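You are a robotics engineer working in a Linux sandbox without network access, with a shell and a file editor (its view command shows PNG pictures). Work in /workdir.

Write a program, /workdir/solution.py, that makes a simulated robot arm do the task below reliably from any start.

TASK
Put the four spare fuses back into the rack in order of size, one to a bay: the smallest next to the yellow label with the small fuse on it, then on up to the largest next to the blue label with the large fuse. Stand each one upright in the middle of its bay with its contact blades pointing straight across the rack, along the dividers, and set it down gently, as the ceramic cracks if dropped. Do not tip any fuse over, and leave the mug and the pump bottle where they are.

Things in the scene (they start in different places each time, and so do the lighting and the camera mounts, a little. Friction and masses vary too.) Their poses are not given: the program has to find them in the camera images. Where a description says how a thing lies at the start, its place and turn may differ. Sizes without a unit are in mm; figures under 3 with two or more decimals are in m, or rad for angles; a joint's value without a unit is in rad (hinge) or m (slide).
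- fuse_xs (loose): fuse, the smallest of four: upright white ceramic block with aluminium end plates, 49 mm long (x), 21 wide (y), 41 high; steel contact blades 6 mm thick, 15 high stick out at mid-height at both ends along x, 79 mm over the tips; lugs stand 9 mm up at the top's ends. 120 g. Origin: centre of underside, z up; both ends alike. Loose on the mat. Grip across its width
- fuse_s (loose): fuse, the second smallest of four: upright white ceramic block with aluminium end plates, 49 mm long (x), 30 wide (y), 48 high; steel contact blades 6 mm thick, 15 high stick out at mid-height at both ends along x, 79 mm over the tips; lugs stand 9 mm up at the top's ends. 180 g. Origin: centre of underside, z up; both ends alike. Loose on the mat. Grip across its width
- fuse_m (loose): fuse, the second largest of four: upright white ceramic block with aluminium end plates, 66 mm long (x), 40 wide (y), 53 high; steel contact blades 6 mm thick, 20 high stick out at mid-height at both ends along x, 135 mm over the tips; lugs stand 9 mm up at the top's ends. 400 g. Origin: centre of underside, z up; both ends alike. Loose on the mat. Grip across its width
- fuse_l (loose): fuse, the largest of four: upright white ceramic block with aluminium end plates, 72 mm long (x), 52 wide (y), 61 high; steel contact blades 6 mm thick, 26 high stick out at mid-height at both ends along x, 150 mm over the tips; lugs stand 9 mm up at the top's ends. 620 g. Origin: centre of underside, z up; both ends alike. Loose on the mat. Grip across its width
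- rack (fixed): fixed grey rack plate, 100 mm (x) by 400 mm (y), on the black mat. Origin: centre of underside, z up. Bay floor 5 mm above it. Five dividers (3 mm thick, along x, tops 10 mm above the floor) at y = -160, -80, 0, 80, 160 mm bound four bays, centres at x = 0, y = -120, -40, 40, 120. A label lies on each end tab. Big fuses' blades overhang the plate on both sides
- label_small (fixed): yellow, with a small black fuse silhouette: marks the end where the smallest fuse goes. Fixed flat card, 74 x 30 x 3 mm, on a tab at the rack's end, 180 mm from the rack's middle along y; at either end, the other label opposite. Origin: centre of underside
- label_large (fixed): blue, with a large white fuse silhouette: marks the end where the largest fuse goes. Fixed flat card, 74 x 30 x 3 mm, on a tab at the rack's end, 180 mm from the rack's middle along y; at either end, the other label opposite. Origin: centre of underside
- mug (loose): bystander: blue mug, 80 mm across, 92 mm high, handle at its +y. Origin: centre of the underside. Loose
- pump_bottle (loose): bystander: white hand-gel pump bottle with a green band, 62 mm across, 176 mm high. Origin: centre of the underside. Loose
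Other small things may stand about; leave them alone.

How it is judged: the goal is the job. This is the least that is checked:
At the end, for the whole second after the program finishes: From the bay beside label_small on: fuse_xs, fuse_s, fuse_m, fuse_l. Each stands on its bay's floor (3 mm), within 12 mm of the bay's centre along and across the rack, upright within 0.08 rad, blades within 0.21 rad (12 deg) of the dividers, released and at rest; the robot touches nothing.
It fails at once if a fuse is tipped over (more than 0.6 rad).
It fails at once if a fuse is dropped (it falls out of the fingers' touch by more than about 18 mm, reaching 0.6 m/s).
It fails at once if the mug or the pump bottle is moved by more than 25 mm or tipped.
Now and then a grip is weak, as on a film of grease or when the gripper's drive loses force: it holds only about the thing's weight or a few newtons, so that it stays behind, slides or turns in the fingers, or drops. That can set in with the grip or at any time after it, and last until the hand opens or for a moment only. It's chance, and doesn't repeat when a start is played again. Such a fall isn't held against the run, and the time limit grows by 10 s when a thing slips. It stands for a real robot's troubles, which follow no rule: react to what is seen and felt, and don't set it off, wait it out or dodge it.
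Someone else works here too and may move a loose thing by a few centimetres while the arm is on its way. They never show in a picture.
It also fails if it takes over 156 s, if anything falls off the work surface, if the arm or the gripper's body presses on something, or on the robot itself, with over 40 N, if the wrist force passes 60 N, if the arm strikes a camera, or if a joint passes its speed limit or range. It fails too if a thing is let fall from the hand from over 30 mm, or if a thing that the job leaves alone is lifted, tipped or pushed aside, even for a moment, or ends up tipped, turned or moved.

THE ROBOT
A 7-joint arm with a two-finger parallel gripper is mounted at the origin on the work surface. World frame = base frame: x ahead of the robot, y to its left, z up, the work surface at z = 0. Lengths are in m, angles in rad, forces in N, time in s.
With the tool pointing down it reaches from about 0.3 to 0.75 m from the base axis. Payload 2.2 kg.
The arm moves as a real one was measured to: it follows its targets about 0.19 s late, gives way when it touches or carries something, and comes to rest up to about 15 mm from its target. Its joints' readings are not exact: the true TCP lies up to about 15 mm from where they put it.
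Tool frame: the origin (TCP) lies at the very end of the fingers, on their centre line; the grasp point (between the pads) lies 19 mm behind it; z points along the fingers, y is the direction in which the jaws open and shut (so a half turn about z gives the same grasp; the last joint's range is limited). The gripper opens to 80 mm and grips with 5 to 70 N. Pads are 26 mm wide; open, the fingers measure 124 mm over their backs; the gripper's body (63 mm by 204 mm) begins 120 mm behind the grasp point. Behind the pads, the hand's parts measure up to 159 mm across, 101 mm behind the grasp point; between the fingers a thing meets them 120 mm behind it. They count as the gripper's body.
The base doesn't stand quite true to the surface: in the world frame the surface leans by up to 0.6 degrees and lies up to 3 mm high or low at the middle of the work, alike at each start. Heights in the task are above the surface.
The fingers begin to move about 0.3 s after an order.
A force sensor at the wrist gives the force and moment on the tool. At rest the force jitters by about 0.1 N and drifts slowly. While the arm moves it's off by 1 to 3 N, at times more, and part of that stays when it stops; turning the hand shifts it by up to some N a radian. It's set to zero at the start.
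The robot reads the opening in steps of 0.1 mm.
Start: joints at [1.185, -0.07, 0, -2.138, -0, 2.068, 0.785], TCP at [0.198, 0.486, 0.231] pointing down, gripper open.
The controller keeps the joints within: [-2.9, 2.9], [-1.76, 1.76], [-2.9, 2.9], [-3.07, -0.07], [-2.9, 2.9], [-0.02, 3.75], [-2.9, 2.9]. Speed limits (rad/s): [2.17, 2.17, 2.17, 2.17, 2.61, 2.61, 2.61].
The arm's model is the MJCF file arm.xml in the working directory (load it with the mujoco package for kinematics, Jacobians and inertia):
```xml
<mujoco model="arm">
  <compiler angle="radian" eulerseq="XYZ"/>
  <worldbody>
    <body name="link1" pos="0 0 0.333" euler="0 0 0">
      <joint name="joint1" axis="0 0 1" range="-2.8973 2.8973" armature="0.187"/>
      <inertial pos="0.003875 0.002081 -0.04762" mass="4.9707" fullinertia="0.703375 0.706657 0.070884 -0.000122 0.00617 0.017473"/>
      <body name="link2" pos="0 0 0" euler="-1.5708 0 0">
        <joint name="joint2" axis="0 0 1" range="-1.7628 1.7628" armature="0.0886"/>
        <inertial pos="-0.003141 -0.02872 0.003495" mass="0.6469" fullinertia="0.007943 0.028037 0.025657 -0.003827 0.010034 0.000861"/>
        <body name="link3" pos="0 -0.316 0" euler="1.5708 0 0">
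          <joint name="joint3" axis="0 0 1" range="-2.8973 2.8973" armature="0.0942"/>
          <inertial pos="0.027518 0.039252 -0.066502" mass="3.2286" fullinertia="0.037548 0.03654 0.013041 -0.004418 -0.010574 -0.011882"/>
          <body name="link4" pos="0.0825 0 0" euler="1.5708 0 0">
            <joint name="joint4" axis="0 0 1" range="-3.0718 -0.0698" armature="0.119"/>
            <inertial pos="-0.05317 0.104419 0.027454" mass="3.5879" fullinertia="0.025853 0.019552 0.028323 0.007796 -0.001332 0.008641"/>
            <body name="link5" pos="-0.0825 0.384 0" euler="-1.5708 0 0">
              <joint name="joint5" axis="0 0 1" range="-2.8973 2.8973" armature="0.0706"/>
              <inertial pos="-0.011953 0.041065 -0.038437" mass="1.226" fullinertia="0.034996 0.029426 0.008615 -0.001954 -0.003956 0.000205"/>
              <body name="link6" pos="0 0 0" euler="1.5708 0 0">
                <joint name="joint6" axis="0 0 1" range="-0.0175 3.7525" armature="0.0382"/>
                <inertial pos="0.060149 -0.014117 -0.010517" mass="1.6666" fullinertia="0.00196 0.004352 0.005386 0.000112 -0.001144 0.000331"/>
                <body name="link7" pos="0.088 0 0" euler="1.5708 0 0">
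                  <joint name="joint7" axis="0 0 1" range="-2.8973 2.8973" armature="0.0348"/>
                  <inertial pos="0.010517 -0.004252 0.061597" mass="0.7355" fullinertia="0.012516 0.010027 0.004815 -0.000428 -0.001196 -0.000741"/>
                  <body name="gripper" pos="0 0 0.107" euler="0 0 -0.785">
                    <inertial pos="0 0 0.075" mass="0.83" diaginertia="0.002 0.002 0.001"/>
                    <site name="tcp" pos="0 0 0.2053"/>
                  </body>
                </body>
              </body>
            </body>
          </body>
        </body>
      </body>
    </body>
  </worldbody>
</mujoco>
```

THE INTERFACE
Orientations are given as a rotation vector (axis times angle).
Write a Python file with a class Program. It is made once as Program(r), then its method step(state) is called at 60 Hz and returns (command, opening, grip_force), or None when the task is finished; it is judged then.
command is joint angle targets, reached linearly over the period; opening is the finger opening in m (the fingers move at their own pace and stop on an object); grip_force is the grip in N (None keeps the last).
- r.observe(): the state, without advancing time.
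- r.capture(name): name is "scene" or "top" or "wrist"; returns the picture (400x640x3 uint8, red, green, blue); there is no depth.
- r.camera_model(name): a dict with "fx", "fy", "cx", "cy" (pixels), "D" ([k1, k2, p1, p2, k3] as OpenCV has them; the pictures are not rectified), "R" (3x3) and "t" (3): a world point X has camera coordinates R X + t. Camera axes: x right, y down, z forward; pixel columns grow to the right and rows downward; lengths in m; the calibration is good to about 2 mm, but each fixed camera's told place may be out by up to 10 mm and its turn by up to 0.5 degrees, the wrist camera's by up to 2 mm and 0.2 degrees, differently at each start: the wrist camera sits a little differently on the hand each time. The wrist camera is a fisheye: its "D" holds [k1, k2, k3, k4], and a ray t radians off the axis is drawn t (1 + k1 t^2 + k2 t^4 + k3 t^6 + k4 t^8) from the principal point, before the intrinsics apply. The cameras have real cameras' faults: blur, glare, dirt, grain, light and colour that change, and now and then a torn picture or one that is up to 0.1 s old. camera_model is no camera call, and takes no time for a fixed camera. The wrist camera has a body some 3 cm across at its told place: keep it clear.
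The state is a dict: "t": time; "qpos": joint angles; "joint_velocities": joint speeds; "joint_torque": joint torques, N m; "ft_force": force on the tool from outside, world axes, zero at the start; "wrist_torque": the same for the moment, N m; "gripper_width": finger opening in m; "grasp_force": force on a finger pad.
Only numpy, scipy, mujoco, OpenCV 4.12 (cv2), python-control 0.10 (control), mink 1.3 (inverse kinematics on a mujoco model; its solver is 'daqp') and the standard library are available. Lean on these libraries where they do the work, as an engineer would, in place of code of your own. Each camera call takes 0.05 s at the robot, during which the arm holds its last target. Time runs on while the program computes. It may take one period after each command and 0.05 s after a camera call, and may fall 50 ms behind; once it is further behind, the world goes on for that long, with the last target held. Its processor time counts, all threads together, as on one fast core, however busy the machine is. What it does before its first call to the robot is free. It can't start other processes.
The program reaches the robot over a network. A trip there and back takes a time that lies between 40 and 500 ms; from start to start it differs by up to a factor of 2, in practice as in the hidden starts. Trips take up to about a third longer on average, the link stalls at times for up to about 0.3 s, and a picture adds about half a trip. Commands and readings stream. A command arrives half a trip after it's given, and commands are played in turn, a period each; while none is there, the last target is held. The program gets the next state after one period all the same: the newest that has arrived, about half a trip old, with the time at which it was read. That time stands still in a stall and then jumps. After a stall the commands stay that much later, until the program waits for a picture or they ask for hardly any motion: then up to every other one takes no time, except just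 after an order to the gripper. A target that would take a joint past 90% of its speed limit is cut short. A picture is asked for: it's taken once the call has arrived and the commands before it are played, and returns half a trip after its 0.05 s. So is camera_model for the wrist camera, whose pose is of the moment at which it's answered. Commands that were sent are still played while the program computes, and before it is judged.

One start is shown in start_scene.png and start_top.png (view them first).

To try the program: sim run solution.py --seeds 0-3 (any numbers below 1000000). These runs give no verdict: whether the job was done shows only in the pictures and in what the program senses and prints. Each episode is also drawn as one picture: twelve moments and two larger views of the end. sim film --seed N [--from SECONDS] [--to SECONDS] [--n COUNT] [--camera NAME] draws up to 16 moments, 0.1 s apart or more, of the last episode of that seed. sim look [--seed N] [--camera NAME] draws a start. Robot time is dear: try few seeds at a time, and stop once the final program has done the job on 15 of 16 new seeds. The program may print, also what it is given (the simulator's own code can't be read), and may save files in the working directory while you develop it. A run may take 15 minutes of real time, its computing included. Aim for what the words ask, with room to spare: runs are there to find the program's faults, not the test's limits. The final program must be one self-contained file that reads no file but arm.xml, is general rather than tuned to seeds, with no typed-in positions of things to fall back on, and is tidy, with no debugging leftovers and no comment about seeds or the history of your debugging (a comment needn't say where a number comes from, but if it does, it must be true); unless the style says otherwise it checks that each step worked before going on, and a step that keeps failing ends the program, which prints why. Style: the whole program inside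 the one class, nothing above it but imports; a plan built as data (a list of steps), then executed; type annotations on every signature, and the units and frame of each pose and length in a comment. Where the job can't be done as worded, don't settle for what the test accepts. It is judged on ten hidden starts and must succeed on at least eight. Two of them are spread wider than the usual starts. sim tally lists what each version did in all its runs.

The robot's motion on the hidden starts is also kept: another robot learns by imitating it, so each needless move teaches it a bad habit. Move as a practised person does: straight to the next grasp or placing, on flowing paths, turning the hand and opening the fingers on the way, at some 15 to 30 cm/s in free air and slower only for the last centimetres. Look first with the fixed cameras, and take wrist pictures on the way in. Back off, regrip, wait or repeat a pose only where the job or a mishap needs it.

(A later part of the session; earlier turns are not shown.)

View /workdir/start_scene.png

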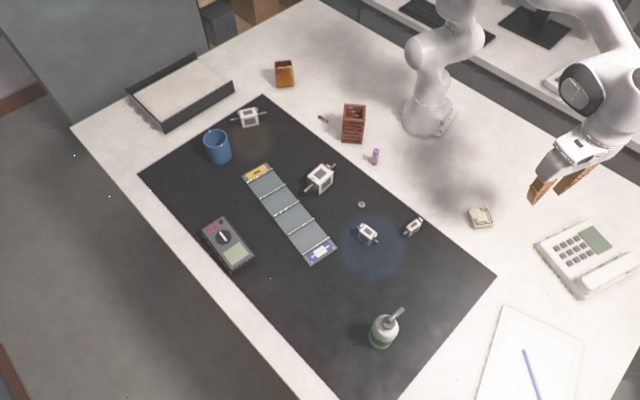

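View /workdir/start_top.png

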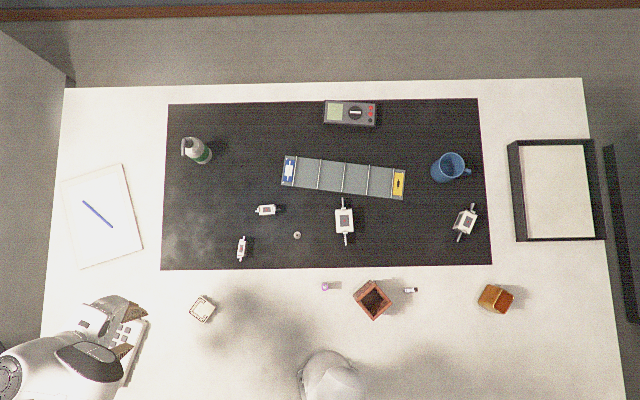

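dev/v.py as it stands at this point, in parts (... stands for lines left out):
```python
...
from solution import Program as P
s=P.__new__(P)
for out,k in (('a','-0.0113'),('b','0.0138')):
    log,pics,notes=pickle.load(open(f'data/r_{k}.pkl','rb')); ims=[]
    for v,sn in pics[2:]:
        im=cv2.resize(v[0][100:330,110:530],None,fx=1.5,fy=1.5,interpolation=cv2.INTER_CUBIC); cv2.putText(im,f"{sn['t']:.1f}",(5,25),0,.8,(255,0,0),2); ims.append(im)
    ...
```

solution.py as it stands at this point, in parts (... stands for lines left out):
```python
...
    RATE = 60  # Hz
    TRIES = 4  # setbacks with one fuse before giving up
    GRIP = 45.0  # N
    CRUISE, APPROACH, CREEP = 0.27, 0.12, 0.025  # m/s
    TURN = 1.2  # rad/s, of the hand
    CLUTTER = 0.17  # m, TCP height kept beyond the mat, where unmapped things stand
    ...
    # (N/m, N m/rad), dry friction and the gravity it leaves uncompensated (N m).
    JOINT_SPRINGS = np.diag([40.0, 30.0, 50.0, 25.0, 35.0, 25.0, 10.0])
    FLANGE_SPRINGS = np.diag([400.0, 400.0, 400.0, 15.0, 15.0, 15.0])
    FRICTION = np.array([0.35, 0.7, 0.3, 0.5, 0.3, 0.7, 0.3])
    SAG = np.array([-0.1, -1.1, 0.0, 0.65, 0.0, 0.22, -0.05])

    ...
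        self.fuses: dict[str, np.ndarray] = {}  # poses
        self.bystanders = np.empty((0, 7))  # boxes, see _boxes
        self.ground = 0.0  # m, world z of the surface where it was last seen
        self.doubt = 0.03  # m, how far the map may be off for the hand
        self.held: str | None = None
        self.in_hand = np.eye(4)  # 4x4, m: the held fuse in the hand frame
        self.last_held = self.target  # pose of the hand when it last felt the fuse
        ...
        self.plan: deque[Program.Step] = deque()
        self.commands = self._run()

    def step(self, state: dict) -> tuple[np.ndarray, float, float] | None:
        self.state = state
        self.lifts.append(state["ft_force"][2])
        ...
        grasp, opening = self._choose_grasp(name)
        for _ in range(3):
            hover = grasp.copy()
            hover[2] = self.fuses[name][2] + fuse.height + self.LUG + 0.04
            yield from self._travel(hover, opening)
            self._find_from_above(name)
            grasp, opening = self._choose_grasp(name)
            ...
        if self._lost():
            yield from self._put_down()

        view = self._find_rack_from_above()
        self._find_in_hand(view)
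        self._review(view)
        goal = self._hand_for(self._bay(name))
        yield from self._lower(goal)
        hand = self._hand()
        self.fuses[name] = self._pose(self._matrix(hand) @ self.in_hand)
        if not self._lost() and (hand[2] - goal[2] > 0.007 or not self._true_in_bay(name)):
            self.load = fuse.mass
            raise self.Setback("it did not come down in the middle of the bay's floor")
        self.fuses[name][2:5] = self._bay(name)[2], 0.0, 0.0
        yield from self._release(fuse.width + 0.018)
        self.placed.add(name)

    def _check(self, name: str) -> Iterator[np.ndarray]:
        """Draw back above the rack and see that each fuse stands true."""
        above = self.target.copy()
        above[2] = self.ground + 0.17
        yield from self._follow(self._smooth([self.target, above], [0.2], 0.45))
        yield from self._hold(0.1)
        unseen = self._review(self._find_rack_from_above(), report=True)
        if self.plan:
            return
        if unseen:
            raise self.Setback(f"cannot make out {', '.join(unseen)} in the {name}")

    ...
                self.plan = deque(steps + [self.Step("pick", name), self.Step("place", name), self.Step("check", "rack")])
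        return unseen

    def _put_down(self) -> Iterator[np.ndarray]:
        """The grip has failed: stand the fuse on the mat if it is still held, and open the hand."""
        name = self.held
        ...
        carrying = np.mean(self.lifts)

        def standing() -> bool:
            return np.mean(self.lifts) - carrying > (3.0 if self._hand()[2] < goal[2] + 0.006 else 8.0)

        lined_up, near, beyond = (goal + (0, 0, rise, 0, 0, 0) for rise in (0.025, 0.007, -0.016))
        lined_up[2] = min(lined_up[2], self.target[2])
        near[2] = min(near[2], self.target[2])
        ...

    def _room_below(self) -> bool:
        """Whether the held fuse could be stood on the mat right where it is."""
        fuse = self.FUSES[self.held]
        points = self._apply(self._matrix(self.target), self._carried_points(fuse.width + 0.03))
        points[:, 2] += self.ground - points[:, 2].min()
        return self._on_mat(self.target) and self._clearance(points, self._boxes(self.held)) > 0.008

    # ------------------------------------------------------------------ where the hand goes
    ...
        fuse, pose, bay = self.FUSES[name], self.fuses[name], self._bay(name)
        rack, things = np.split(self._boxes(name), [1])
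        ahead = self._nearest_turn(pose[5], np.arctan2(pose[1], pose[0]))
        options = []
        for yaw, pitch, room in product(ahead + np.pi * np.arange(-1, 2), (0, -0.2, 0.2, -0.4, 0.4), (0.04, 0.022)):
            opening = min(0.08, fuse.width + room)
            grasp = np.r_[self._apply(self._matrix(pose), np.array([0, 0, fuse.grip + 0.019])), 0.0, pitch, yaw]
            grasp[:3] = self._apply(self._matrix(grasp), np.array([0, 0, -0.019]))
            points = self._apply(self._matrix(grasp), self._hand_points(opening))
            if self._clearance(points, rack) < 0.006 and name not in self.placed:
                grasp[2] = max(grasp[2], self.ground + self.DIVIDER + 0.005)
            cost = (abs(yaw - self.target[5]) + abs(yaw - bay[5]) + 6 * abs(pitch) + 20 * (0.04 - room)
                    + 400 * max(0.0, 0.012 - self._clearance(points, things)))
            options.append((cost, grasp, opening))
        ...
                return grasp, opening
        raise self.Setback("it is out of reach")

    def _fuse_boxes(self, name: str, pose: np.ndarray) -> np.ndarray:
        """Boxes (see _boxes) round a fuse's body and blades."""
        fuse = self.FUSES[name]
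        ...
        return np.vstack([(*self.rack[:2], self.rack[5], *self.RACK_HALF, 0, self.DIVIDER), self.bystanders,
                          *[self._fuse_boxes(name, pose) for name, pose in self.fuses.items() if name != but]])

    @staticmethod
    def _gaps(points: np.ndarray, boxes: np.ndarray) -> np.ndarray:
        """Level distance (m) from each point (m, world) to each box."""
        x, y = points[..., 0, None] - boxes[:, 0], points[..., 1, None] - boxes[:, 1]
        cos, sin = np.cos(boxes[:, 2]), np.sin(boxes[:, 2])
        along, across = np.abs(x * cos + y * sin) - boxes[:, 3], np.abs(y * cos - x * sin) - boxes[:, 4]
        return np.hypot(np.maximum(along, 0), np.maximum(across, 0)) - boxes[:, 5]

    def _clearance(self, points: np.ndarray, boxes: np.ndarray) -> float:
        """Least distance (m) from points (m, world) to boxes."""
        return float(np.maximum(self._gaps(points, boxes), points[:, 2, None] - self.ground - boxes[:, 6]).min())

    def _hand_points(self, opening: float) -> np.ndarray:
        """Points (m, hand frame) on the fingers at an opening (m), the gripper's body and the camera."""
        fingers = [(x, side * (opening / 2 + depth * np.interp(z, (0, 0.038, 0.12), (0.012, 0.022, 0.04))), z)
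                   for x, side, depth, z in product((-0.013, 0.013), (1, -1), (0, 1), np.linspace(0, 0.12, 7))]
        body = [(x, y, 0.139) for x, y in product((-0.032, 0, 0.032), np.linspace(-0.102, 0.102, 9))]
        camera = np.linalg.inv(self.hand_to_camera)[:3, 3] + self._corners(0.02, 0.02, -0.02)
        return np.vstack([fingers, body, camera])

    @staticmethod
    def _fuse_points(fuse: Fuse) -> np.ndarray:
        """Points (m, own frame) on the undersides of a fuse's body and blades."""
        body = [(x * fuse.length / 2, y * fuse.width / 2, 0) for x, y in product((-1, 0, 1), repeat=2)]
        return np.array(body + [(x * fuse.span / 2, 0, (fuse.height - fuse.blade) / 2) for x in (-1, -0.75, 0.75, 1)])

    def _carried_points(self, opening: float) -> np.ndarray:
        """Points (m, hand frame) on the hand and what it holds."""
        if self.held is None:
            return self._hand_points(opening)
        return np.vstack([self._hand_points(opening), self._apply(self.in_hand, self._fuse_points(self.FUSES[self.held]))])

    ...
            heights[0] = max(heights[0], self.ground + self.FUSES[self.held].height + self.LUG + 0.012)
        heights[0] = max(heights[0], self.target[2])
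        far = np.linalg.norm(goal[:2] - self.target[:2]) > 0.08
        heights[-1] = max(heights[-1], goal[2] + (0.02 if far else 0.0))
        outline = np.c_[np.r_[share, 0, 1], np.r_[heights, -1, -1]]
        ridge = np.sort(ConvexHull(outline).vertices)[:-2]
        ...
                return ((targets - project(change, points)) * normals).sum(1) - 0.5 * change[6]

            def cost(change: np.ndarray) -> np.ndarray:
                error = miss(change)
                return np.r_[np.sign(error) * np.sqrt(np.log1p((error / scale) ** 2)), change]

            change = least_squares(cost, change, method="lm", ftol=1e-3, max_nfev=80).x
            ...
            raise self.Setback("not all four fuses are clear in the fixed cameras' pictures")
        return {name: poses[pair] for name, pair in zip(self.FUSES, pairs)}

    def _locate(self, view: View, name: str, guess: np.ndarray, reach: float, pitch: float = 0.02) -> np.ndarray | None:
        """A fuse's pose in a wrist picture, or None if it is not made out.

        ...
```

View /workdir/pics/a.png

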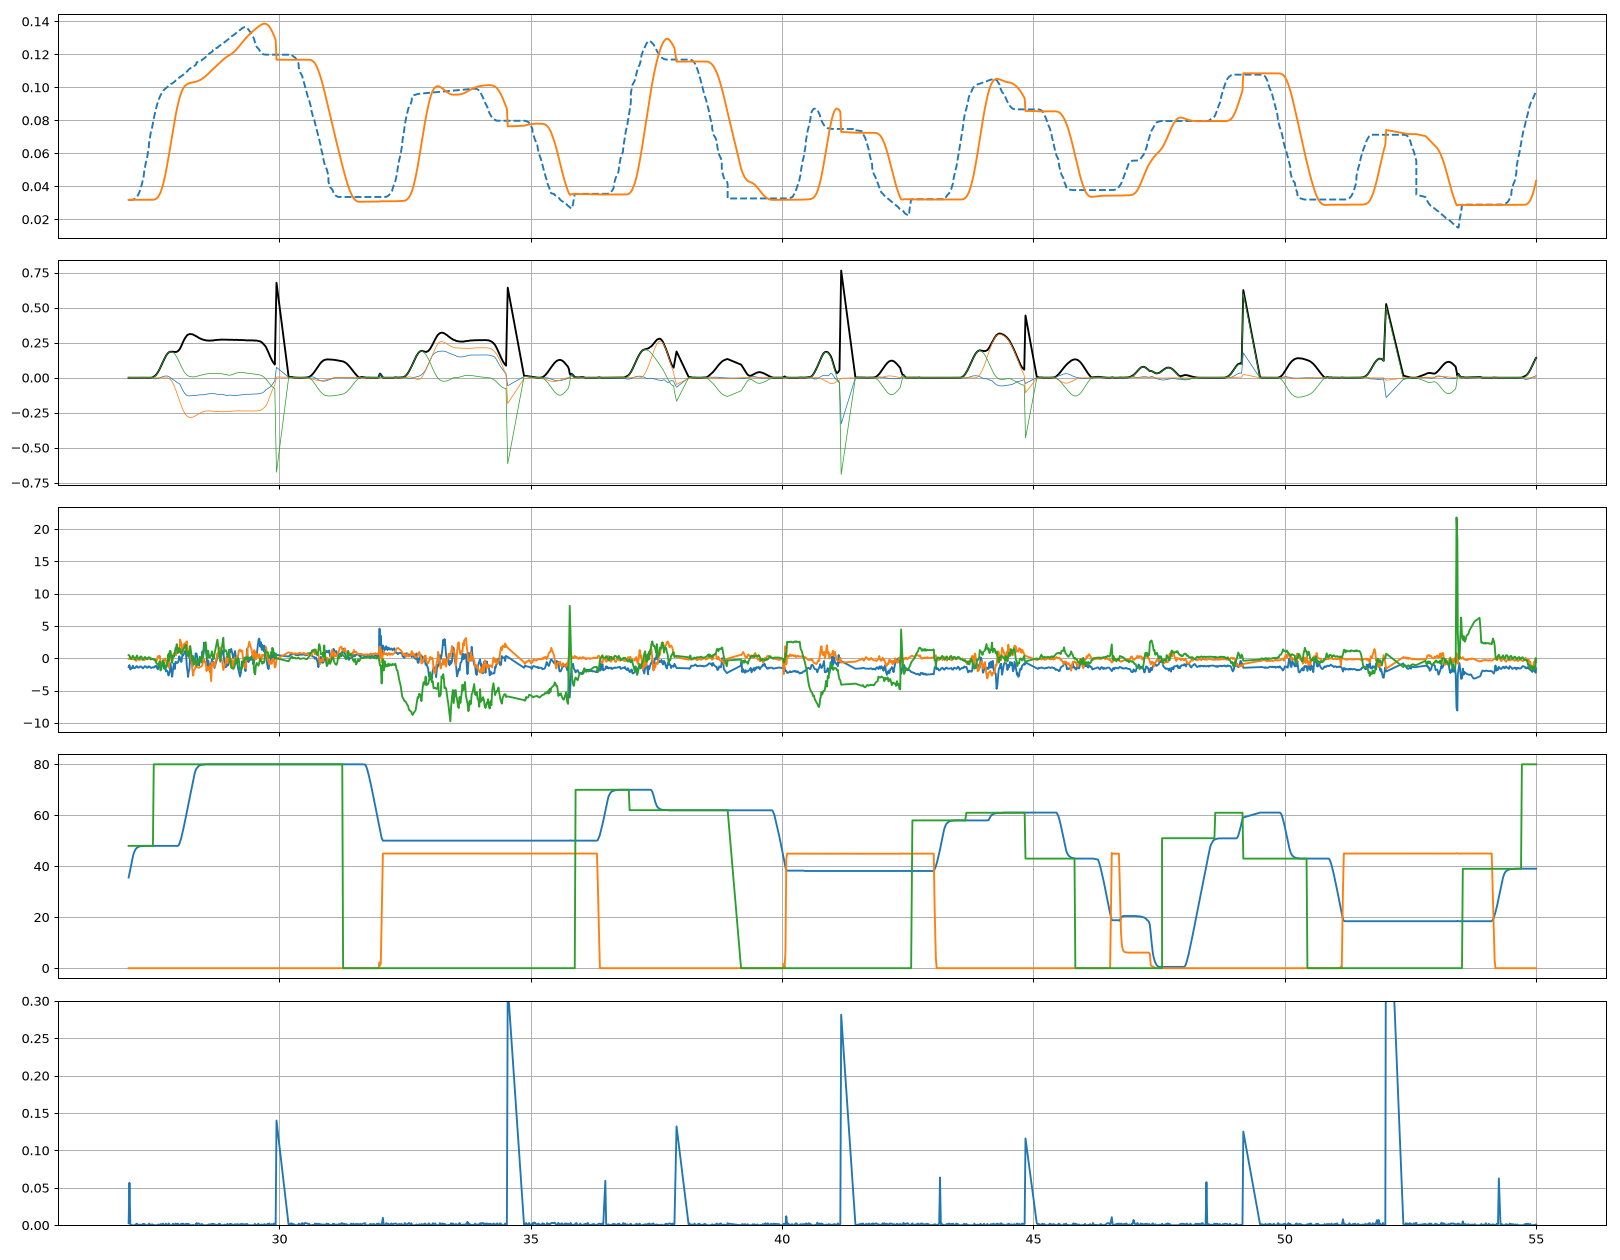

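```bash
cd /workdir; cat > dev/ed.py <<'E'
s=open('/workdir/solution.py').read()
def rep(a,b):
    global s
    assert s.count(a)==1,(s.count(a),a)
    s=s.replace(a,b)
def between(a,b,new):
    global s
    i=s.index(a); j=s.index(b,i) if b else len(s); s=s[:i]+new+s[j:]
def save(): open('/workdir/solution.py','w').write(s)
E
cat > dev/e1.py <<'E'
from ed import *
between("    def _locate(","    def note(",'''    def _find_dot(self, view: View, name: str, guess: np.ndarray, reach: float) -> np.ndarray | None:
        """The red dot on a fuse's top (m, world), within `reach` (m) of where the pose `guess` has it."""
        top = self._apply(self._matrix(guess), np.array([0, 0, self.FUSES[name].height]))
        patch = self._flatten(view, top, (reach + 0.01,) * 2, 0.001)
        red, green, blue = patch.colour.transpose(2, 0, 1)
        redness = (red - green - np.abs(green - blue)) / (green + 60)  # the brown fingers count for nothing
        redness = np.maximum(cv2.medianBlur(redness, 3), 0)
        strength = cv2.GaussianBlur(redness, (0, 0), 2) - cv2.GaussianBlur(redness, (0, 0), 6)
        for other, pose in self.fuses.items():
            if other != name:
                dot = self._pixels(patch, pose[:3] + (0, 0, self.FUSES[other].height))
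                cv2.circle(strength, dot.astype(int), 25, 0, -1)
        _, peak, _, pixel = cv2.minMaxLoc(strength[10:-10, 10:-10])
        self.note("dot", name, round(peak, 3), patch.corner + np.r_[np.add(pixel, 10) * patch.cell, 0] - top)
        return patch.corner + np.r_[np.add(pixel, 10) * patch.cell, 0] if peak > 0.025 else None

    def _locate(self, view: View, name: str, guess: np.ndarray, reach: float, depth: float) -> np.ndarray | None:
        """A standing fuse's pose in a wrist picture, or None if it is not made out.

        It is sought within `reach` (m) of the pose `guess`, whose z is good to about `depth` (m).
        """
        fuse = self.FUSES[name]
        x, y = fuse.length / 2, fuse.width / 2
        guess = np.r_[guess[:3], 0, 0, guess[5]]
        patch = self._flatten(view, guess[:3] + (0, 0, fuse.height), (reach + 0.07,) * 2, 0.001)
        patch = patch._replace(grey=patch.colour[..., 1:].mean(2))  # the brown fingers come out dark
        coarse = patch._replace(grey=cv2.pyrDown(patch.grey), cell=2 * patch.cell)
        lid = [(self._corners(x, y, fuse.height), 1.0),
               (self._corners(x * self.PLATE[0], y * self.PLATE[1], fuse.height), 0.5)]
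        near, around = np.radians([-10, 0, 10]), np.radians(np.arange(-90, 90, 12))
        # The top's markings tell a fuse on any background; its outline does when glare hides them.
        searches = [(self._fuse_faces(fuse), guess, reach, turns, 0.008) for turns in (near, around)]
        dot = self._find_dot(view, name, guess, reach)
        if dot is not None:
            searches[:0] = [(lid, np.r_[dot[:2], guess[2:]], 0.002, turns, 0.0) for turns in (near, around)]
        others = np.array([pose[:2] for other, pose in self.fuses.items() if other != name])
        spread = np.array([0.005, 0.005, depth, 0.005, 0.005, 0.15])
        best = (0.0, guess)
        for faces, start, distance, turns, margin in searches:
            likeness, pose = self._match(coarse, faces, start, distance, guess[5] + turns, margin, others)
            share, pose = self._fit(patch, self._fuse_edges(fuse), pose, spread, (0.004, 0.0025, 0.002))
            red, _, blue = cv2.getRectSubPix(patch.colour, (17, 17), self._pixels(
                patch, pose[:3] + (0, 0, fuse.height))).reshape(-1, 3).mean(0)
            self.note("locate", name, margin, round(likeness, 2), round(share, 2), round(blue / red, 2), pose - guess)
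            if blue > 0.7 * red and share > best[0]:  # or it is the ribs of a finger
                best = (share, pose)
            if best[0] > 0.72:
                break
        return best[1] if best[0] > 0.55 else None

    def _find_from_above(self, name: str) -> None:
        """Measure the fuse under the hand, and the loose ones beside it, with the wrist camera."""
        guess = self.fuses[name]
        for reach in (0.06, 0.13):
            view = self._wrist_view()
            pose = self._locate(view, name, guess, reach, self.doubt / 4)
            if pose is not None:
                break
        else:
            raise self.Setback("it is not to be seen standing near where it was")
        self.ground += pose[2] - guess[2]
        if not self.rack_seen:
            for thing in (self.rack, *self.fuses.values()):
                thing[2] = self.ground
        self.fuses[name] = pose
        for other, guess in self.fuses.items():
            if other != name and other not in self.placed and np.linalg.norm(guess[:2] - pose[:2]) < 0.13:
                dot = self._find_dot(view, other, guess, 0.04)
                guess[:2] = guess[:2] if dot is None else dot[:2]

    def _rack_edges(self, patch: Patch, rack: np.ndarray) -> np.ndarray:
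        """Edge samples (m, own frame) of the plate and the dividers' far sides that nothing hides."""
        frame = self._matrix(rack)
        eye = self._apply(np.linalg.inv(frame), patch.eye)
        dividers = [(x, y + side * 0.0015, self.DIVIDER, 0, side, 0) for y in np.arange(-2, 3) * 0.08
                    for side in (np.sign(y - eye[1]),) for x in np.linspace(-0.045, 0.045, 12)]
        edges = np.vstack([self._rim(*self.RACK_HALF, self.FLOOR, 0.005, True), dividers])
        hand = self._matrix(self._hand())
        fingers = self._finger_points(self.state["gripper_width"])
        shapes = [self._apply(hand, fingers[fingers[:, 1] * side > 0]) for side in (1, -1)]
        for name, pose in self.fuses.items():
            place = hand @ self.in_hand if name == self.held else self._matrix(pose)
            shapes += [self._apply(place, corners) for corners, _ in self._fuse_faces(self.FUSES[name])]
        hidden = np.zeros(patch.grey.shape, np.uint8)
        for shape in shapes:
            self._fill(hidden, self._pixels(patch, shape), 1)
        column, row = self._pixels(patch, self._apply(frame, edges[:, :3])).T
        return edges[map_coordinates(cv2.dilate(hidden, np.ones((9, 9), np.uint8)), (row, column), order=0) == 0]

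    def _find_rack_from_above(self) -> View:
        """Measure the rack with the wrist camera and shift the map to suit; returns the picture."""
        plate = [(self._corners(*self.RACK_HALF, self.FLOOR), 1.0)]
        spread = np.array([0.01, 0.01, self.doubt / 4, 0.01, 0.01, 0.03])
        for attempt in range(3):
            view = self._wrist_view()
            patch = self._flatten(view, self.rack[:3] + (0, 0, self.FLOOR), (0.26, 0.26), 0.0015)
            guess = self.rack
            if attempt or not self.rack_seen:
                coarse = patch._replace(grey=cv2.pyrDown(cv2.pyrDown(patch.grey)), cell=4 * patch.cell)
                _, guess = max((self._match(coarse, plate, self.rack + (0, 0, rise, 0, 0, 0), 0.04, self.rack[5:])
                                for rise in np.linspace(-0.015, 0.015, 5)), key=lambda match: match[0])
            share, rack = self._fit(patch, self._rack_edges(patch, guess), guess, spread, (0.013, 0.007, 0.003))
            self.note("rack", round(share, 2), rack - self.rack)
            if share > 0.6:
                break
        else:
            raise self.Setback("the rack is not clear in the wrist picture")
        shift, motion = rack[:3] - self.rack[:3], self._matrix(rack) @ np.linalg.inv(self._matrix(self.rack))
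        for name, pose in self.fuses.items():
            pose[:3] = self._apply(motion, pose[:3]) if name in self.placed else pose[:3] + shift
        self.bystanders[:, :2] += shift[:2]
        self.mat += shift[:2]
        self.rack, self.ground, self.rack_seen = rack, rack[2], True
        return view

    def _find_in_hand(self, view: View) -> None:
        """See from its red dot whether the held fuse has slid down in the fingers, and allow for it."""
        hand = self._matrix(self._hand())
        frame = hand @ self.in_hand
        dot = self._find_dot(view, self.held, self._pose(frame), 0.018)
        if dot is None:
            return
        top = self._apply(frame, np.array([0, 0, self.FUSES[self.held].height]))
        eye = -view.model["R"].T @ view.model["t"]
        # Where the sight line to the dot passes the plumb line through the place expected for it.
        sight = dot - eye
        slide = eye[2] + sight[2] * ((top - eye)[:2] @ sight[:2]) / (sight[:2] @ sight[:2]) - top[2]
        self.note("slide", round(slide, 4))
        if slide < -0.008:
            frame[2, 3] += max(slide, -0.035)
            self.in_hand = np.linalg.inv(hand) @ frame

''')
rep("        self.doubt = 0.03  # m, how far the map may be off for the hand\n","        self.rack_seen = False  # by the wrist camera, which ties the map to the joint readings\n")
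rep('''    def step(self''','''    @property
    def doubt(self) -> float:
        """How far (m) the map may be off for the hand."""
        return 0.012 if self.rack_seen else 0.03

    def step(self''')
rep("np.r_[np.sign(error) * np.sqrt(","np.r_[0.4 * np.sign(error) * np.sqrt(")
rep('''                error = miss(change)
''','''                error = miss(change)  # weighted down, as neighbouring samples share their errors
''')
between("    def _hand_points(","        body = [",'''    @staticmethod
    def _finger_points(opening: float) -> np.ndarray:
        """Points (m, hand frame) on the wedge-shaped fingers at an opening (m)."""
        heights = np.linspace(0, 0.12, 7)
        return np.array([(x, side * (opening / 2 + back * thickness), z)
                         for z, thickness in zip(heights, np.interp(heights, (0, 0.04, 0.12), (0.012, 0.022, 0.04)))
                         for x, side, back in product((-0.013, 0.013), (1, -1), (0, 1))])

    def _hand_points(self, opening: float) -> np.ndarray:
        """Points (m, hand frame) on the fingers at an opening (m), the gripper's body and the camera."""
''')
rep("np.vstack([fingers, body, camera])","np.vstack([self._finger_points(opening), body, camera])")
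between("        unseen = self._review(self._find","    def _put_down(",'''        view = self._find_rack_from_above()
        for fuse in self.FUSES:
            pose = self._locate(view, fuse, self.fuses[fuse], 0.05, 1e-4)
            if pose is None:
                if self._find_dot(view, fuse, self._bay(fuse), self.BAY_SLACK[0]) is None:
                    raise self.Setback(f"cannot make out {fuse} in the {name}")
                print(f"{fuse}: in its bay, its turn not made out")
                continue
            self.fuses[fuse] = pose
            x, y, *_, yaw = self._off_bay(fuse)
            print(f"{fuse}: {x * 1000:+.1f} mm across, {y * 1000:+.1f} mm along, {np.degrees(yaw):+.1f} deg off")
            if not self._true_in_bay(fuse):
                self.plan.extend([self.Step("pick", fuse), self.Step("place", fuse)])
        if self.plan:
            self.plan.append(self.Step("check", name))

    def _review(self, view: View) -> None:
        """Note where the fuses already in the rack stand now, so as to keep clear of them."""
        for name in self.placed:
            dot = self._find_dot(view, name, self.fuses[name], 0.035)
            if dot is not None:
                self.fuses[name][:2] = dot[:2]

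''')
rep("hand[2] - goal[2] > 0.007 or","hand[2] - goal[2] > 0.012 or")
rep("(0.025, 0.007, -0.016)","(0.028, 0.011, -0.016)")
rep("goal[2] + 0.006 else","goal[2] + 0.008 else")
rep("0.27, 0.12, 0.025","0.26, 0.12, 0.022")
rep("[0.35, 0.7, 0.3, 0.5, 0.3, 0.7, 0.3]","[0.15, 0.35, 0.15, 0.35, 0.3, 0.65, 0.3]")
rep("self.LUG + 0.04\n","self.LUG + 0.02 + 0.7 * self.doubt\n")
rep("(0.02 if far else 0.0)","(0.012 if far else 0.0)")
rep('''        fuse = self.FUSES[self.held]
        points = self._apply(self._matrix(self.target), self._carried''','''        fuse = self.FUSES[self.held]
        if np.linalg.norm(self.target[:2] - self.fuses[self.held][:2]) < 0.015:
            return True  # still over the place it came from
        points = self._apply(self._matrix(self.target), self._carried''')
rep('''        options = []
        for yaw, pitch, room in product(ahead + np.pi * np.arange(-1, 2), (0, -0.2, 0.2, -0.4, 0.4), (0.04, 0.022)):
''','''        options = [(abs(yaw - self.target[5]) + abs(yaw - bay[5]) + 6 * abs(pitch) + 20 * (0.04 - room), yaw, pitch, room)
                   for yaw, pitch, room in product(ahead + np.pi * np.arange(-1, 2), (0, -0.2, 0.2, -0.4, 0.4), (0.04, 0.022))]
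        least, best = np.inf, None
        for effort, yaw, pitch, room in sorted(options):
            if effort >= least:
                break
''')
between("            cost = (abs(yaw - self.target[5])","    def _fuse_boxes",'''            cost = effort + 400 * max(0.0, 0.012 - self._clearance(points, things))
            if cost < least and self._reachable(grasp) and self._reachable(bay + (0, 0, 0.06, 0, pitch, 0)):
                least, best = cost, (grasp, opening)
        if best is None:
            raise self.Setback("it is out of reach")
        return best

''')
save()
E
(cd dev; python e1.py); cat > dev/replay.py <<'E'
import sys,pickle,glob,cv2,numpy as np,time,copy
sys.path[:0]=['.']
from solution import Program as P
cv2.setNumThreads(1); np.set_printoptions(precision=4,suppress=True,linewidth=200)
for k in sys.argv[1:]:
    log,pics,notes=pickle.load(open(f'data/r_{k}.pkl','rb'))
    s=P.__new__(P); s.note=lambda *a:print('    ',*a); s._survey(*[P.View(*v) for v,c in pics[:2]]); s.rack_seen=False; s.ground=0; last=None
    T=np.array([l[0]['t'] for l in log])
    for v,sn in pics[2:]:
        if isinstance(sn,str): continue
        v=P.View(*v); s._wrist_view=lambda:v; s._hand=lambda:sn['hand']; s.state=log[np.searchsorted(T,sn['t'])-1][0]
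        s.held,s.placed=sn['held'],sn['placed']; t=time.process_time()
        if last is None or last['held']!=s.held: s.in_hand=sn['in_hand']
        if last is not None:
            for n in s.placed-last['placed']: s.fuses[n]=s._bay(n)
        last=sn
        print(f"{sn['t']:.2f}",s.held)
        try:
            if s.held: s._find_rack_from_above(); print('   ',s.rack); s._find_in_hand(v); s._review(v); print('   ',[s._off_bay(n)[:2] for n in s.placed])
            elif len(s.placed)==4:
                s._find_rack_from_above()
                for n in s.FUSES: s._locate(v,n,s._bay(n),.05,1e-4)
            else:
                n=min((n for n in s.FUSES if n not in s.placed),key=lambda n:np.linalg.norm(s.fuses[n][:2]-sn['hand'][:2])); s._find_from_above(n); print('   ',s.fuses[n])
        except P.Setback as e: print('SETBACK',e)
        print('    cpu',round(time.process_time()-t,3))
E
OMP_NUM_THREADS=1 python dev/replay.py -0.0113 0.0138
```

```text
2.75 None
     dot fuse_l 0.369 [-0.001 -0.005  0.   ]
     locate fuse_l 0.0 0.79 0.98 0.92 [ 0.0007 -0.0028  0.0061  0.0002 -0.0003 -0.0013]
    [ 0.3847  0.2822  0.0061  0.0002 -0.0003  0.627 ]
    cpu 0.075
7.89 fuse_l
     rack 0.85 [-0.0029 -0.0063  0.0038 -0.0116 -0.0022  0.0195]
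    [ 0.6449 -0.1128  0.01   -0.0116 -0.0022 -0.1322]
     dot fuse_l 0.286 [-0.003  0.     0.   ]
     slide 0.0053
    []
    cpu 0.087
11.70 None
     dot fuse_s 0.226 [ 0.001 -0.002  0.   ]
     locate fuse_s 0.0 0.67 1.0 0.95 [ 0.0011 -0.0017 -0.0009  0.     -0.0003 -0.0294]
    [ 0.5323 -0.1431  0.009   0.     -0.0003  0.2498]
    cpu 0.055
15.38 fuse_s
     rack 0.91 [ 0.0041  0.0003  0.0031 -0.0034 -0.003   0.0003]
    [ 0.649  -0.1126  0.013  -0.0149 -0.0051 -0.1318]
     dot fuse_s 0.269 [-0.001  0.     0.   ]
     slide 0.0019
     dot fuse_l 0.241 [0.001 0.001 0.   ]
    [array([0.0009, 0.0011])]
    cpu 0.065
20.57 None
     dot fuse_m 0.247 [-0.004 -0.001  0.   ]
     locate fuse_m 0.0 0.68 0.94 0.96 [-0.004  -0.0009 -0.0016 -0.0001  0.0001  0.0735]
    [ 0.3721 -0.4629  0.0114 -0.0001  0.0001  2.4471]
    cpu 0.064
25.57 fuse_m
     rack 0.93 [-0.0027 -0.0027 -0.0019 -0.0008 -0.0002 -0.0013]
    [ 0.6464 -0.1152  0.0111 -0.0157 -0.0054 -0.1331]
     dot fuse_m 0.394 [-0.002  0.     0.   ]
     slide 0.0038
     dot fuse_l 0.177 [0. 0. 0.]
     dot fuse_s 0.075 [ 0.012 -0.009  0.   ]
    [array([0.0009, 0.0011]), array([ 0.0131, -0.0073])]
    cpu 0.065
30.15 None
     dot fuse_xs 0.093 [0.001 0.003 0.   ]
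     locate fuse_xs 0.0 0.37 0.82 0.98 [0.001  0.0038 0.0005 0.     0.     0.0467]
    [ 0.5335 -0.0048  0.0116  0.      0.      2.2109]
    cpu 0.057
33.95 fuse_xs
     rack 1.0 [ 0.0048  0.0035  0.0016  0.0022 -0.0006  0.0067]
    [ 0.6511 -0.1117  0.0127 -0.0136 -0.006  -0.1264]
     dot fuse_xs 0.331 [-0.003  0.     0.   ]
     slide 0.0058
     dot fuse_l 0.175 [ 0.    -0.002  0.   ]
     dot fuse_m 0.163 [ 0.001 -0.001  0.   ]
    [array([ 0.0011, -0.0009]), array([ 0.0011, -0.0009])]
    cpu 0.066
36.34 fuse_xs
     rack 0.99 [-0.0028  0.0027  0.0006  0.0026 -0.0009 -0.0002]
    [ 0.6484 -0.109   0.0132 -0.011  -0.0068 -0.1266]
     dot fuse_xs 0.292 [-0.003  0.     0.   ]
     slide 0.0129
     dot fuse_m 0.327 [ 0.    -0.001  0.   ]
    [array([ 0.0012, -0.0019])]
    cpu 0.06
38.41 fuse_xs
     rack 0.99 [ 0.0013  0.0003  0.0009  0.0023 -0.0006 -0.0003]
    [ 0.6497 -0.1087  0.0142 -0.0087 -0.0075 -0.1268]
     dot fuse_xs 0.301 [-0.003  0.     0.   ]
     slide 0.0131
     dot fuse_m 0.322 [0. 0. 0.]
    [array([ 0.0012, -0.0019])]
    cpu 0.058
40.52 fuse_xs
     rack 0.98 [ 0.0001 -0.0001  0.0004  0.0015 -0.0004  0.0012]
    [ 0.6498 -0.1089  0.0146 -0.0072 -0.0079 -0.1256]
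     dot fuse_xs 0.283 [-0.002  0.     0.   ]
     slide 0.009
     dot fuse_m 0.321 [0.    0.001 0.   ]
    [array([ 0.0011, -0.0009])]
    cpu 0.055
2.82 None
     dot fuse_m 0.251 [ 0.02  -0.019  0.   ]
     locate fuse_m 0.0 0.55 0.99 0.96 [ 0.0161 -0.0126  0.0115 -0.0005  0.0011 -0.0204]
    [ 0.4961  0.4404  0.0115 -0.0005  0.0011  1.9344]
    cpu 0.06
3.11 None
     dot fuse_m 0.201 [0. 0. 0.]
     locate fuse_m 0.0 0.57 1.0 0.96 [-0.0002  0.0002  0.0005 -0.0002  0.0005  0.0024]
    [ 0.496   0.4406  0.012  -0.0002  0.0005  1.9368]
    cpu 0.056
4.01 None
     dot fuse_m 0.235 [0. 0. 0.]
     locate fuse_m 0.0 0.58 1.0 0.97 [-0.0004  0.0002  0.0006 -0.0003  0.0003 -0.0038]
    [ 0.4956  0.4408  0.0126 -0.0003  0.0003  1.9331]
    cpu 0.054
9.09 fuse_m
     rack 0.96 [ 0.0153 -0.0156 -0.0039 -0.023  -0.0032  0.0143]
    [ 0.5944 -0.0391  0.0086 -0.023  -0.0032  0.1488]
     dot fuse_m 0.272 [0.001 0.002 0.   ]
     slide -0.0011
    []
    cpu 0.088
13.39 None
     dot fuse_xs 0.271 [-0.005 -0.007  0.   ]
     locate fuse_xs 0.0 0.7 0.99 1.0 [-0.0053 -0.0061  0.0009  0.     -0.      0.0261]
    [ 0.517  -0.2078  0.0095  0.     -0.      1.4922]
    cpu 0.057
17.63 fuse_xs
     rack 0.92 [ 0.0021 -0.0013  0.0021  0.0046 -0.0068 -0.0028]
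    [ 0.5965 -0.0405  0.0107 -0.0184 -0.01    0.146 ]
     dot fuse_xs 0.265 [0.001 0.002 0.   ]
     slide -0.0028
     dot fuse_m 0.277 [0.001 0.004 0.   ]
    [array([0.0016, 0.0038])]
    cpu 0.064
21.33 None
     dot fuse_s 0.217 [0.    0.004 0.   ]
     locate fuse_s 0.0 0.67 1.0 1.01 [-0.0003  0.0042 -0.0003  0.0001 -0.0002 -0.0073]
    [ 0.4221  0.1403  0.0105  0.0001 -0.0002  0.0625]
    cpu 0.052
25.33 fuse_s
     rack 0.93 [-0.0015 -0.0003 -0.0005 -0.0038 -0.0005  0.006 ]
    [ 0.595  -0.0408  0.0102 -0.0222 -0.0105  0.1521]
     dot fuse_s 0.312 [-0.002  0.001  0.   ]
     slide 0.0034
     dot fuse_xs 0.168 [0.002 0.    0.   ]
    [array([ 0.002 , -0.0003])]
    cpu 0.062
30.17 None
     dot fuse_l 0.213 [-0.009 -0.009  0.   ]
     locate fuse_l 0.0 0.86 1.0 1.04 [-0.0087 -0.0074  0.0035 -0.0002  0.0015  0.0517]
    [ 0.3702 -0.4658  0.0137 -0.0002  0.0015  1.7272]
    cpu 0.061
34.78 fuse_l
     rack 0.99 [-0.0038 -0.0043 -0.0014 -0.0037 -0.0002 -0.0039]
    [ 0.5912 -0.0451  0.0088 -0.0259 -0.0108  0.1482]
     dot fuse_l 0.356 [0.    0.002 0.   ]
     slide -0.0008
     dot fuse_xs 0.159 [0.001 0.    0.   ]
     dot fuse_s 0.158 [-0.001 -0.003  0.   ]
    [array([ 0.003 , -0.0005]), array([-0.0014, -0.0028])]
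    cpu 0.061
38.12 None
     dot fuse_m 0.275 [0.002 0.002 0.   ]
     locate fuse_m 0.0 0.71 1.0 1.02 [ 0.0025  0.0028  0.0004  0.0001  0.0005 -0.0103]
    [ 0.6004 -0.0777  0.0149  0.0001  0.0005  0.1385]
    cpu 0.056
41.42 fuse_m
     rack 0.99 [ 0.0003  0.0033 -0.0014 -0.0001 -0.0004  0.0042]
    [ 0.5915 -0.0418  0.0074 -0.026  -0.0111  0.1524]
     dot fuse_m 0.309 [-0.002  0.002  0.   ]
     slide 0.0031
     dot fuse_xs 0.212 [0. 0. 0.]
     dot fuse_s 0.167 [ 0. -0.  0.]
     dot fuse_l 0.315 [ 0.001 -0.003  0.   ]
    [array([ 0.003 , -0.0005]), array([-0.0014, -0.0028]), array([ 0.0005, -0.0031])]
    cpu 0.061
45.05 None
     dot fuse_xs 0.307 [0.004 0.    0.   ]
     locate fuse_xs 0.0 0.56 0.95 0.99 [ 0.0047  0.0007 -0.0004  0.0001 -0.0002 -0.0134]
    [ 0.581   0.0776  0.0089  0.0001 -0.0002  0.1326]
    cpu 0.056
49.49 None
     dot fuse_xs 0.295 [ 0.    -0.003  0.   ]
     locate fuse_xs 0.0 0.63 0.97 0.99 [ 0.0003 -0.0027  0.0009 -0.     -0.0001 -0.0137]
    [ 0.5813  0.0749  0.0097 -0.     -0.0001  0.1189]
    cpu 0.046
52.21 fuse_xs
     rack 0.94 [ 0.0038  0.002   0.0046  0.0026 -0.0021  0.0017]
    [ 0.5953 -0.0398  0.012  -0.0234 -0.0132  0.1541]
     dot fuse_xs 0.258 [-0.002  0.002  0.   ]
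     slide 0.0033
     dot fuse_l 0.226 [ 0.    -0.002  0.   ]
     dot fuse_s 0.303 [ 0.    -0.002  0.   ]
     dot fuse_m 0.274 [-0.002 -0.003  0.   ]
    [array([ 0.0002, -0.0051]), array([-0.0017, -0.0048]), array([-0.0024, -0.0027])]
    cpu 0.041
56.52 None
     dot fuse_l 0.292 [-0.004 -0.002  0.   ]
     locate fuse_l 0.0 0.76 1.0 0.99 [-0.0048 -0.0022 -0.0045  0.0001  0.0004 -0.0158]
    [ 0.6099 -0.1654  0.0153  0.0001  0.0004  0.1324]
    cpu 0.036
59.67 fuse_l
     rack 0.98 [-0.0058 -0.0032 -0.003  -0.0044  0.0012 -0.0017]
    [ 0.5895 -0.043   0.009  -0.0278 -0.0119  0.1524]
     dot fuse_l 0.354 [-0.003  0.002  0.   ]
     slide 0.0049
     dot fuse_xs 0.162 [-0.002  0.001  0.   ]
     dot fuse_s 0.177 [0.    0.002 0.   ]
     dot fuse_m 0.174 [0.    0.003 0.   ]
    [array([-0.0018,  0.0013]), array([-0.0014, -0.0028]), array([-0.002 ,  0.0003])]
    cpu 0.039
62.94 None
     rack 0.98 [ 0.0018 -0.0032  0.003  -0.0022 -0.0008 -0.0042]
     dot fuse_xs 0.133 [-0.002  0.002  0.   ]
     locate fuse_xs 0.0 0.54 0.7 1.0 [-0.0015  0.0006 -0.     -0.001  -0.0002  0.0462]
     locate fuse_xs 0.0 0.54 0.71 1.0 [-0.0015  0.0006 -0.     -0.0011 -0.0001  0.0498]
     locate fuse_xs 0.008 0.57 0.32 0.97 [-0.0024  0.0082 -0.     -0.      0.      0.0446]
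     locate fuse_xs 0.008 0.56 0.33 0.57 [-0.0064  0.0305  0.      0.0004  0.0001  0.0148]
     dot fuse_s 0.159 [-0.001 -0.002  0.   ]
     locate fuse_s 0.0 0.7 0.94 1.02 [-0.0008 -0.0028 -0.     -0.001  -0.0001  0.0136]
     dot fuse_m 0.183 [-0.002  0.     0.   ]
     locate fuse_m 0.0 0.72 0.91 1.05 [-0.0012 -0.0003 -0.     -0.0008  0.      0.0197]
     dot fuse_l 0.265 [-0.001  0.     0.   ]
     locate fuse_l 0.0 0.86 1.0 0.98 [-0.0011 -0.0003 -0.     -0.0001  0.0003  0.0175]
    cpu 0.331
63.80 None
     rack 0.97 [ 0.0007 -0.0001 -0.0019 -0.0035  0.0006  0.001 ]
     dot fuse_xs 0.157 [-0.002  0.002  0.   ]
     locate fuse_xs 0.0 0.55 0.73 1.0 [-0.0017  0.0005 -0.     -0.0012 -0.0002  0.0269]
     dot fuse_s 0.186 [-0.001 -0.002  0.   ]
     locate fuse_s 0.0 0.7 0.97 1.01 [-0.0007 -0.0031 -0.     -0.0012 -0.0002  0.0039]
     dot fuse_m 0.199 [-0.002  0.     0.   ]
     locate fuse_m 0.0 0.76 0.92 1.04 [-0.0012 -0.0005 -0.     -0.001  -0.      0.0129]
     dot fuse_l 0.28 [-0.002  0.     0.   ]
     locate fuse_l 0.0 0.83 1.0 0.98 [-0.0012 -0.0003 -0.     -0.     -0.0001  0.0136]
    cpu 0.172
65.82 None
     dot fuse_xs 0.312 [0.004 0.005 0.   ]
     locate fuse_xs 0.0 0.55 0.96 0.98 [ 0.0039  0.0057 -0.0004  0.0001 -0.0001 -0.0169]
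    [ 0.576   0.0791  0.0106  0.0001 -0.0001  0.1372]
    cpu 0.036
68.53 fuse_xs
     rack 0.9 [0.0041 0.005  0.0015 0.0054 0.0003 0.0036]
    [ 0.5961 -0.0413  0.0116 -0.0281 -0.0118  0.1529]
     dot fuse_xs 0.234 [-0.003  0.001  0.   ]
     slide 0.0063
     dot fuse_l 0.232 [-0.002 -0.003  0.   ]
     dot fuse_s 0.297 [-0.001 -0.002  0.   ]
     dot fuse_m 0.279 [ 0.    -0.003  0.   ]
    [array([-0.0024, -0.0027]), array([-0.0027, -0.0046]), array([-0.0024, -0.0027])]
    cpu 0.045
72.17 None
     rack 0.95 [ 0.0013 -0.001   0.0009  0.0033  0.0004 -0.0051]
     dot fuse_xs 0.255 [ 0.001 -0.     0.   ]
     locate fuse_xs 0.0 0.67 0.96 0.99 [ 0.0015 -0.0002 -0.      0.     -0.0002  0.0057]
     dot fuse_s 0.225 [-0.001 -0.004  0.   ]
     locate fuse_s 0.0 0.67 0.94 1.01 [-0.001  -0.0032  0.     -0.0002 -0.0001 -0.0144]
     dot fuse_m 0.215 [-0.002 -0.001  0.   ]
     locate fuse_m 0.0 0.76 0.82 1.0 [-0.0013 -0.0004  0.     -0.0004 -0.      0.0052]
     dot fuse_l 0.222 [-0.002 -0.002  0.   ]
     locate fuse_l 0.0 0.76 0.78 0.98 [-0.0012 -0.0007  0.     -0.0034 -0.      0.0089]
    cpu 0.2
```

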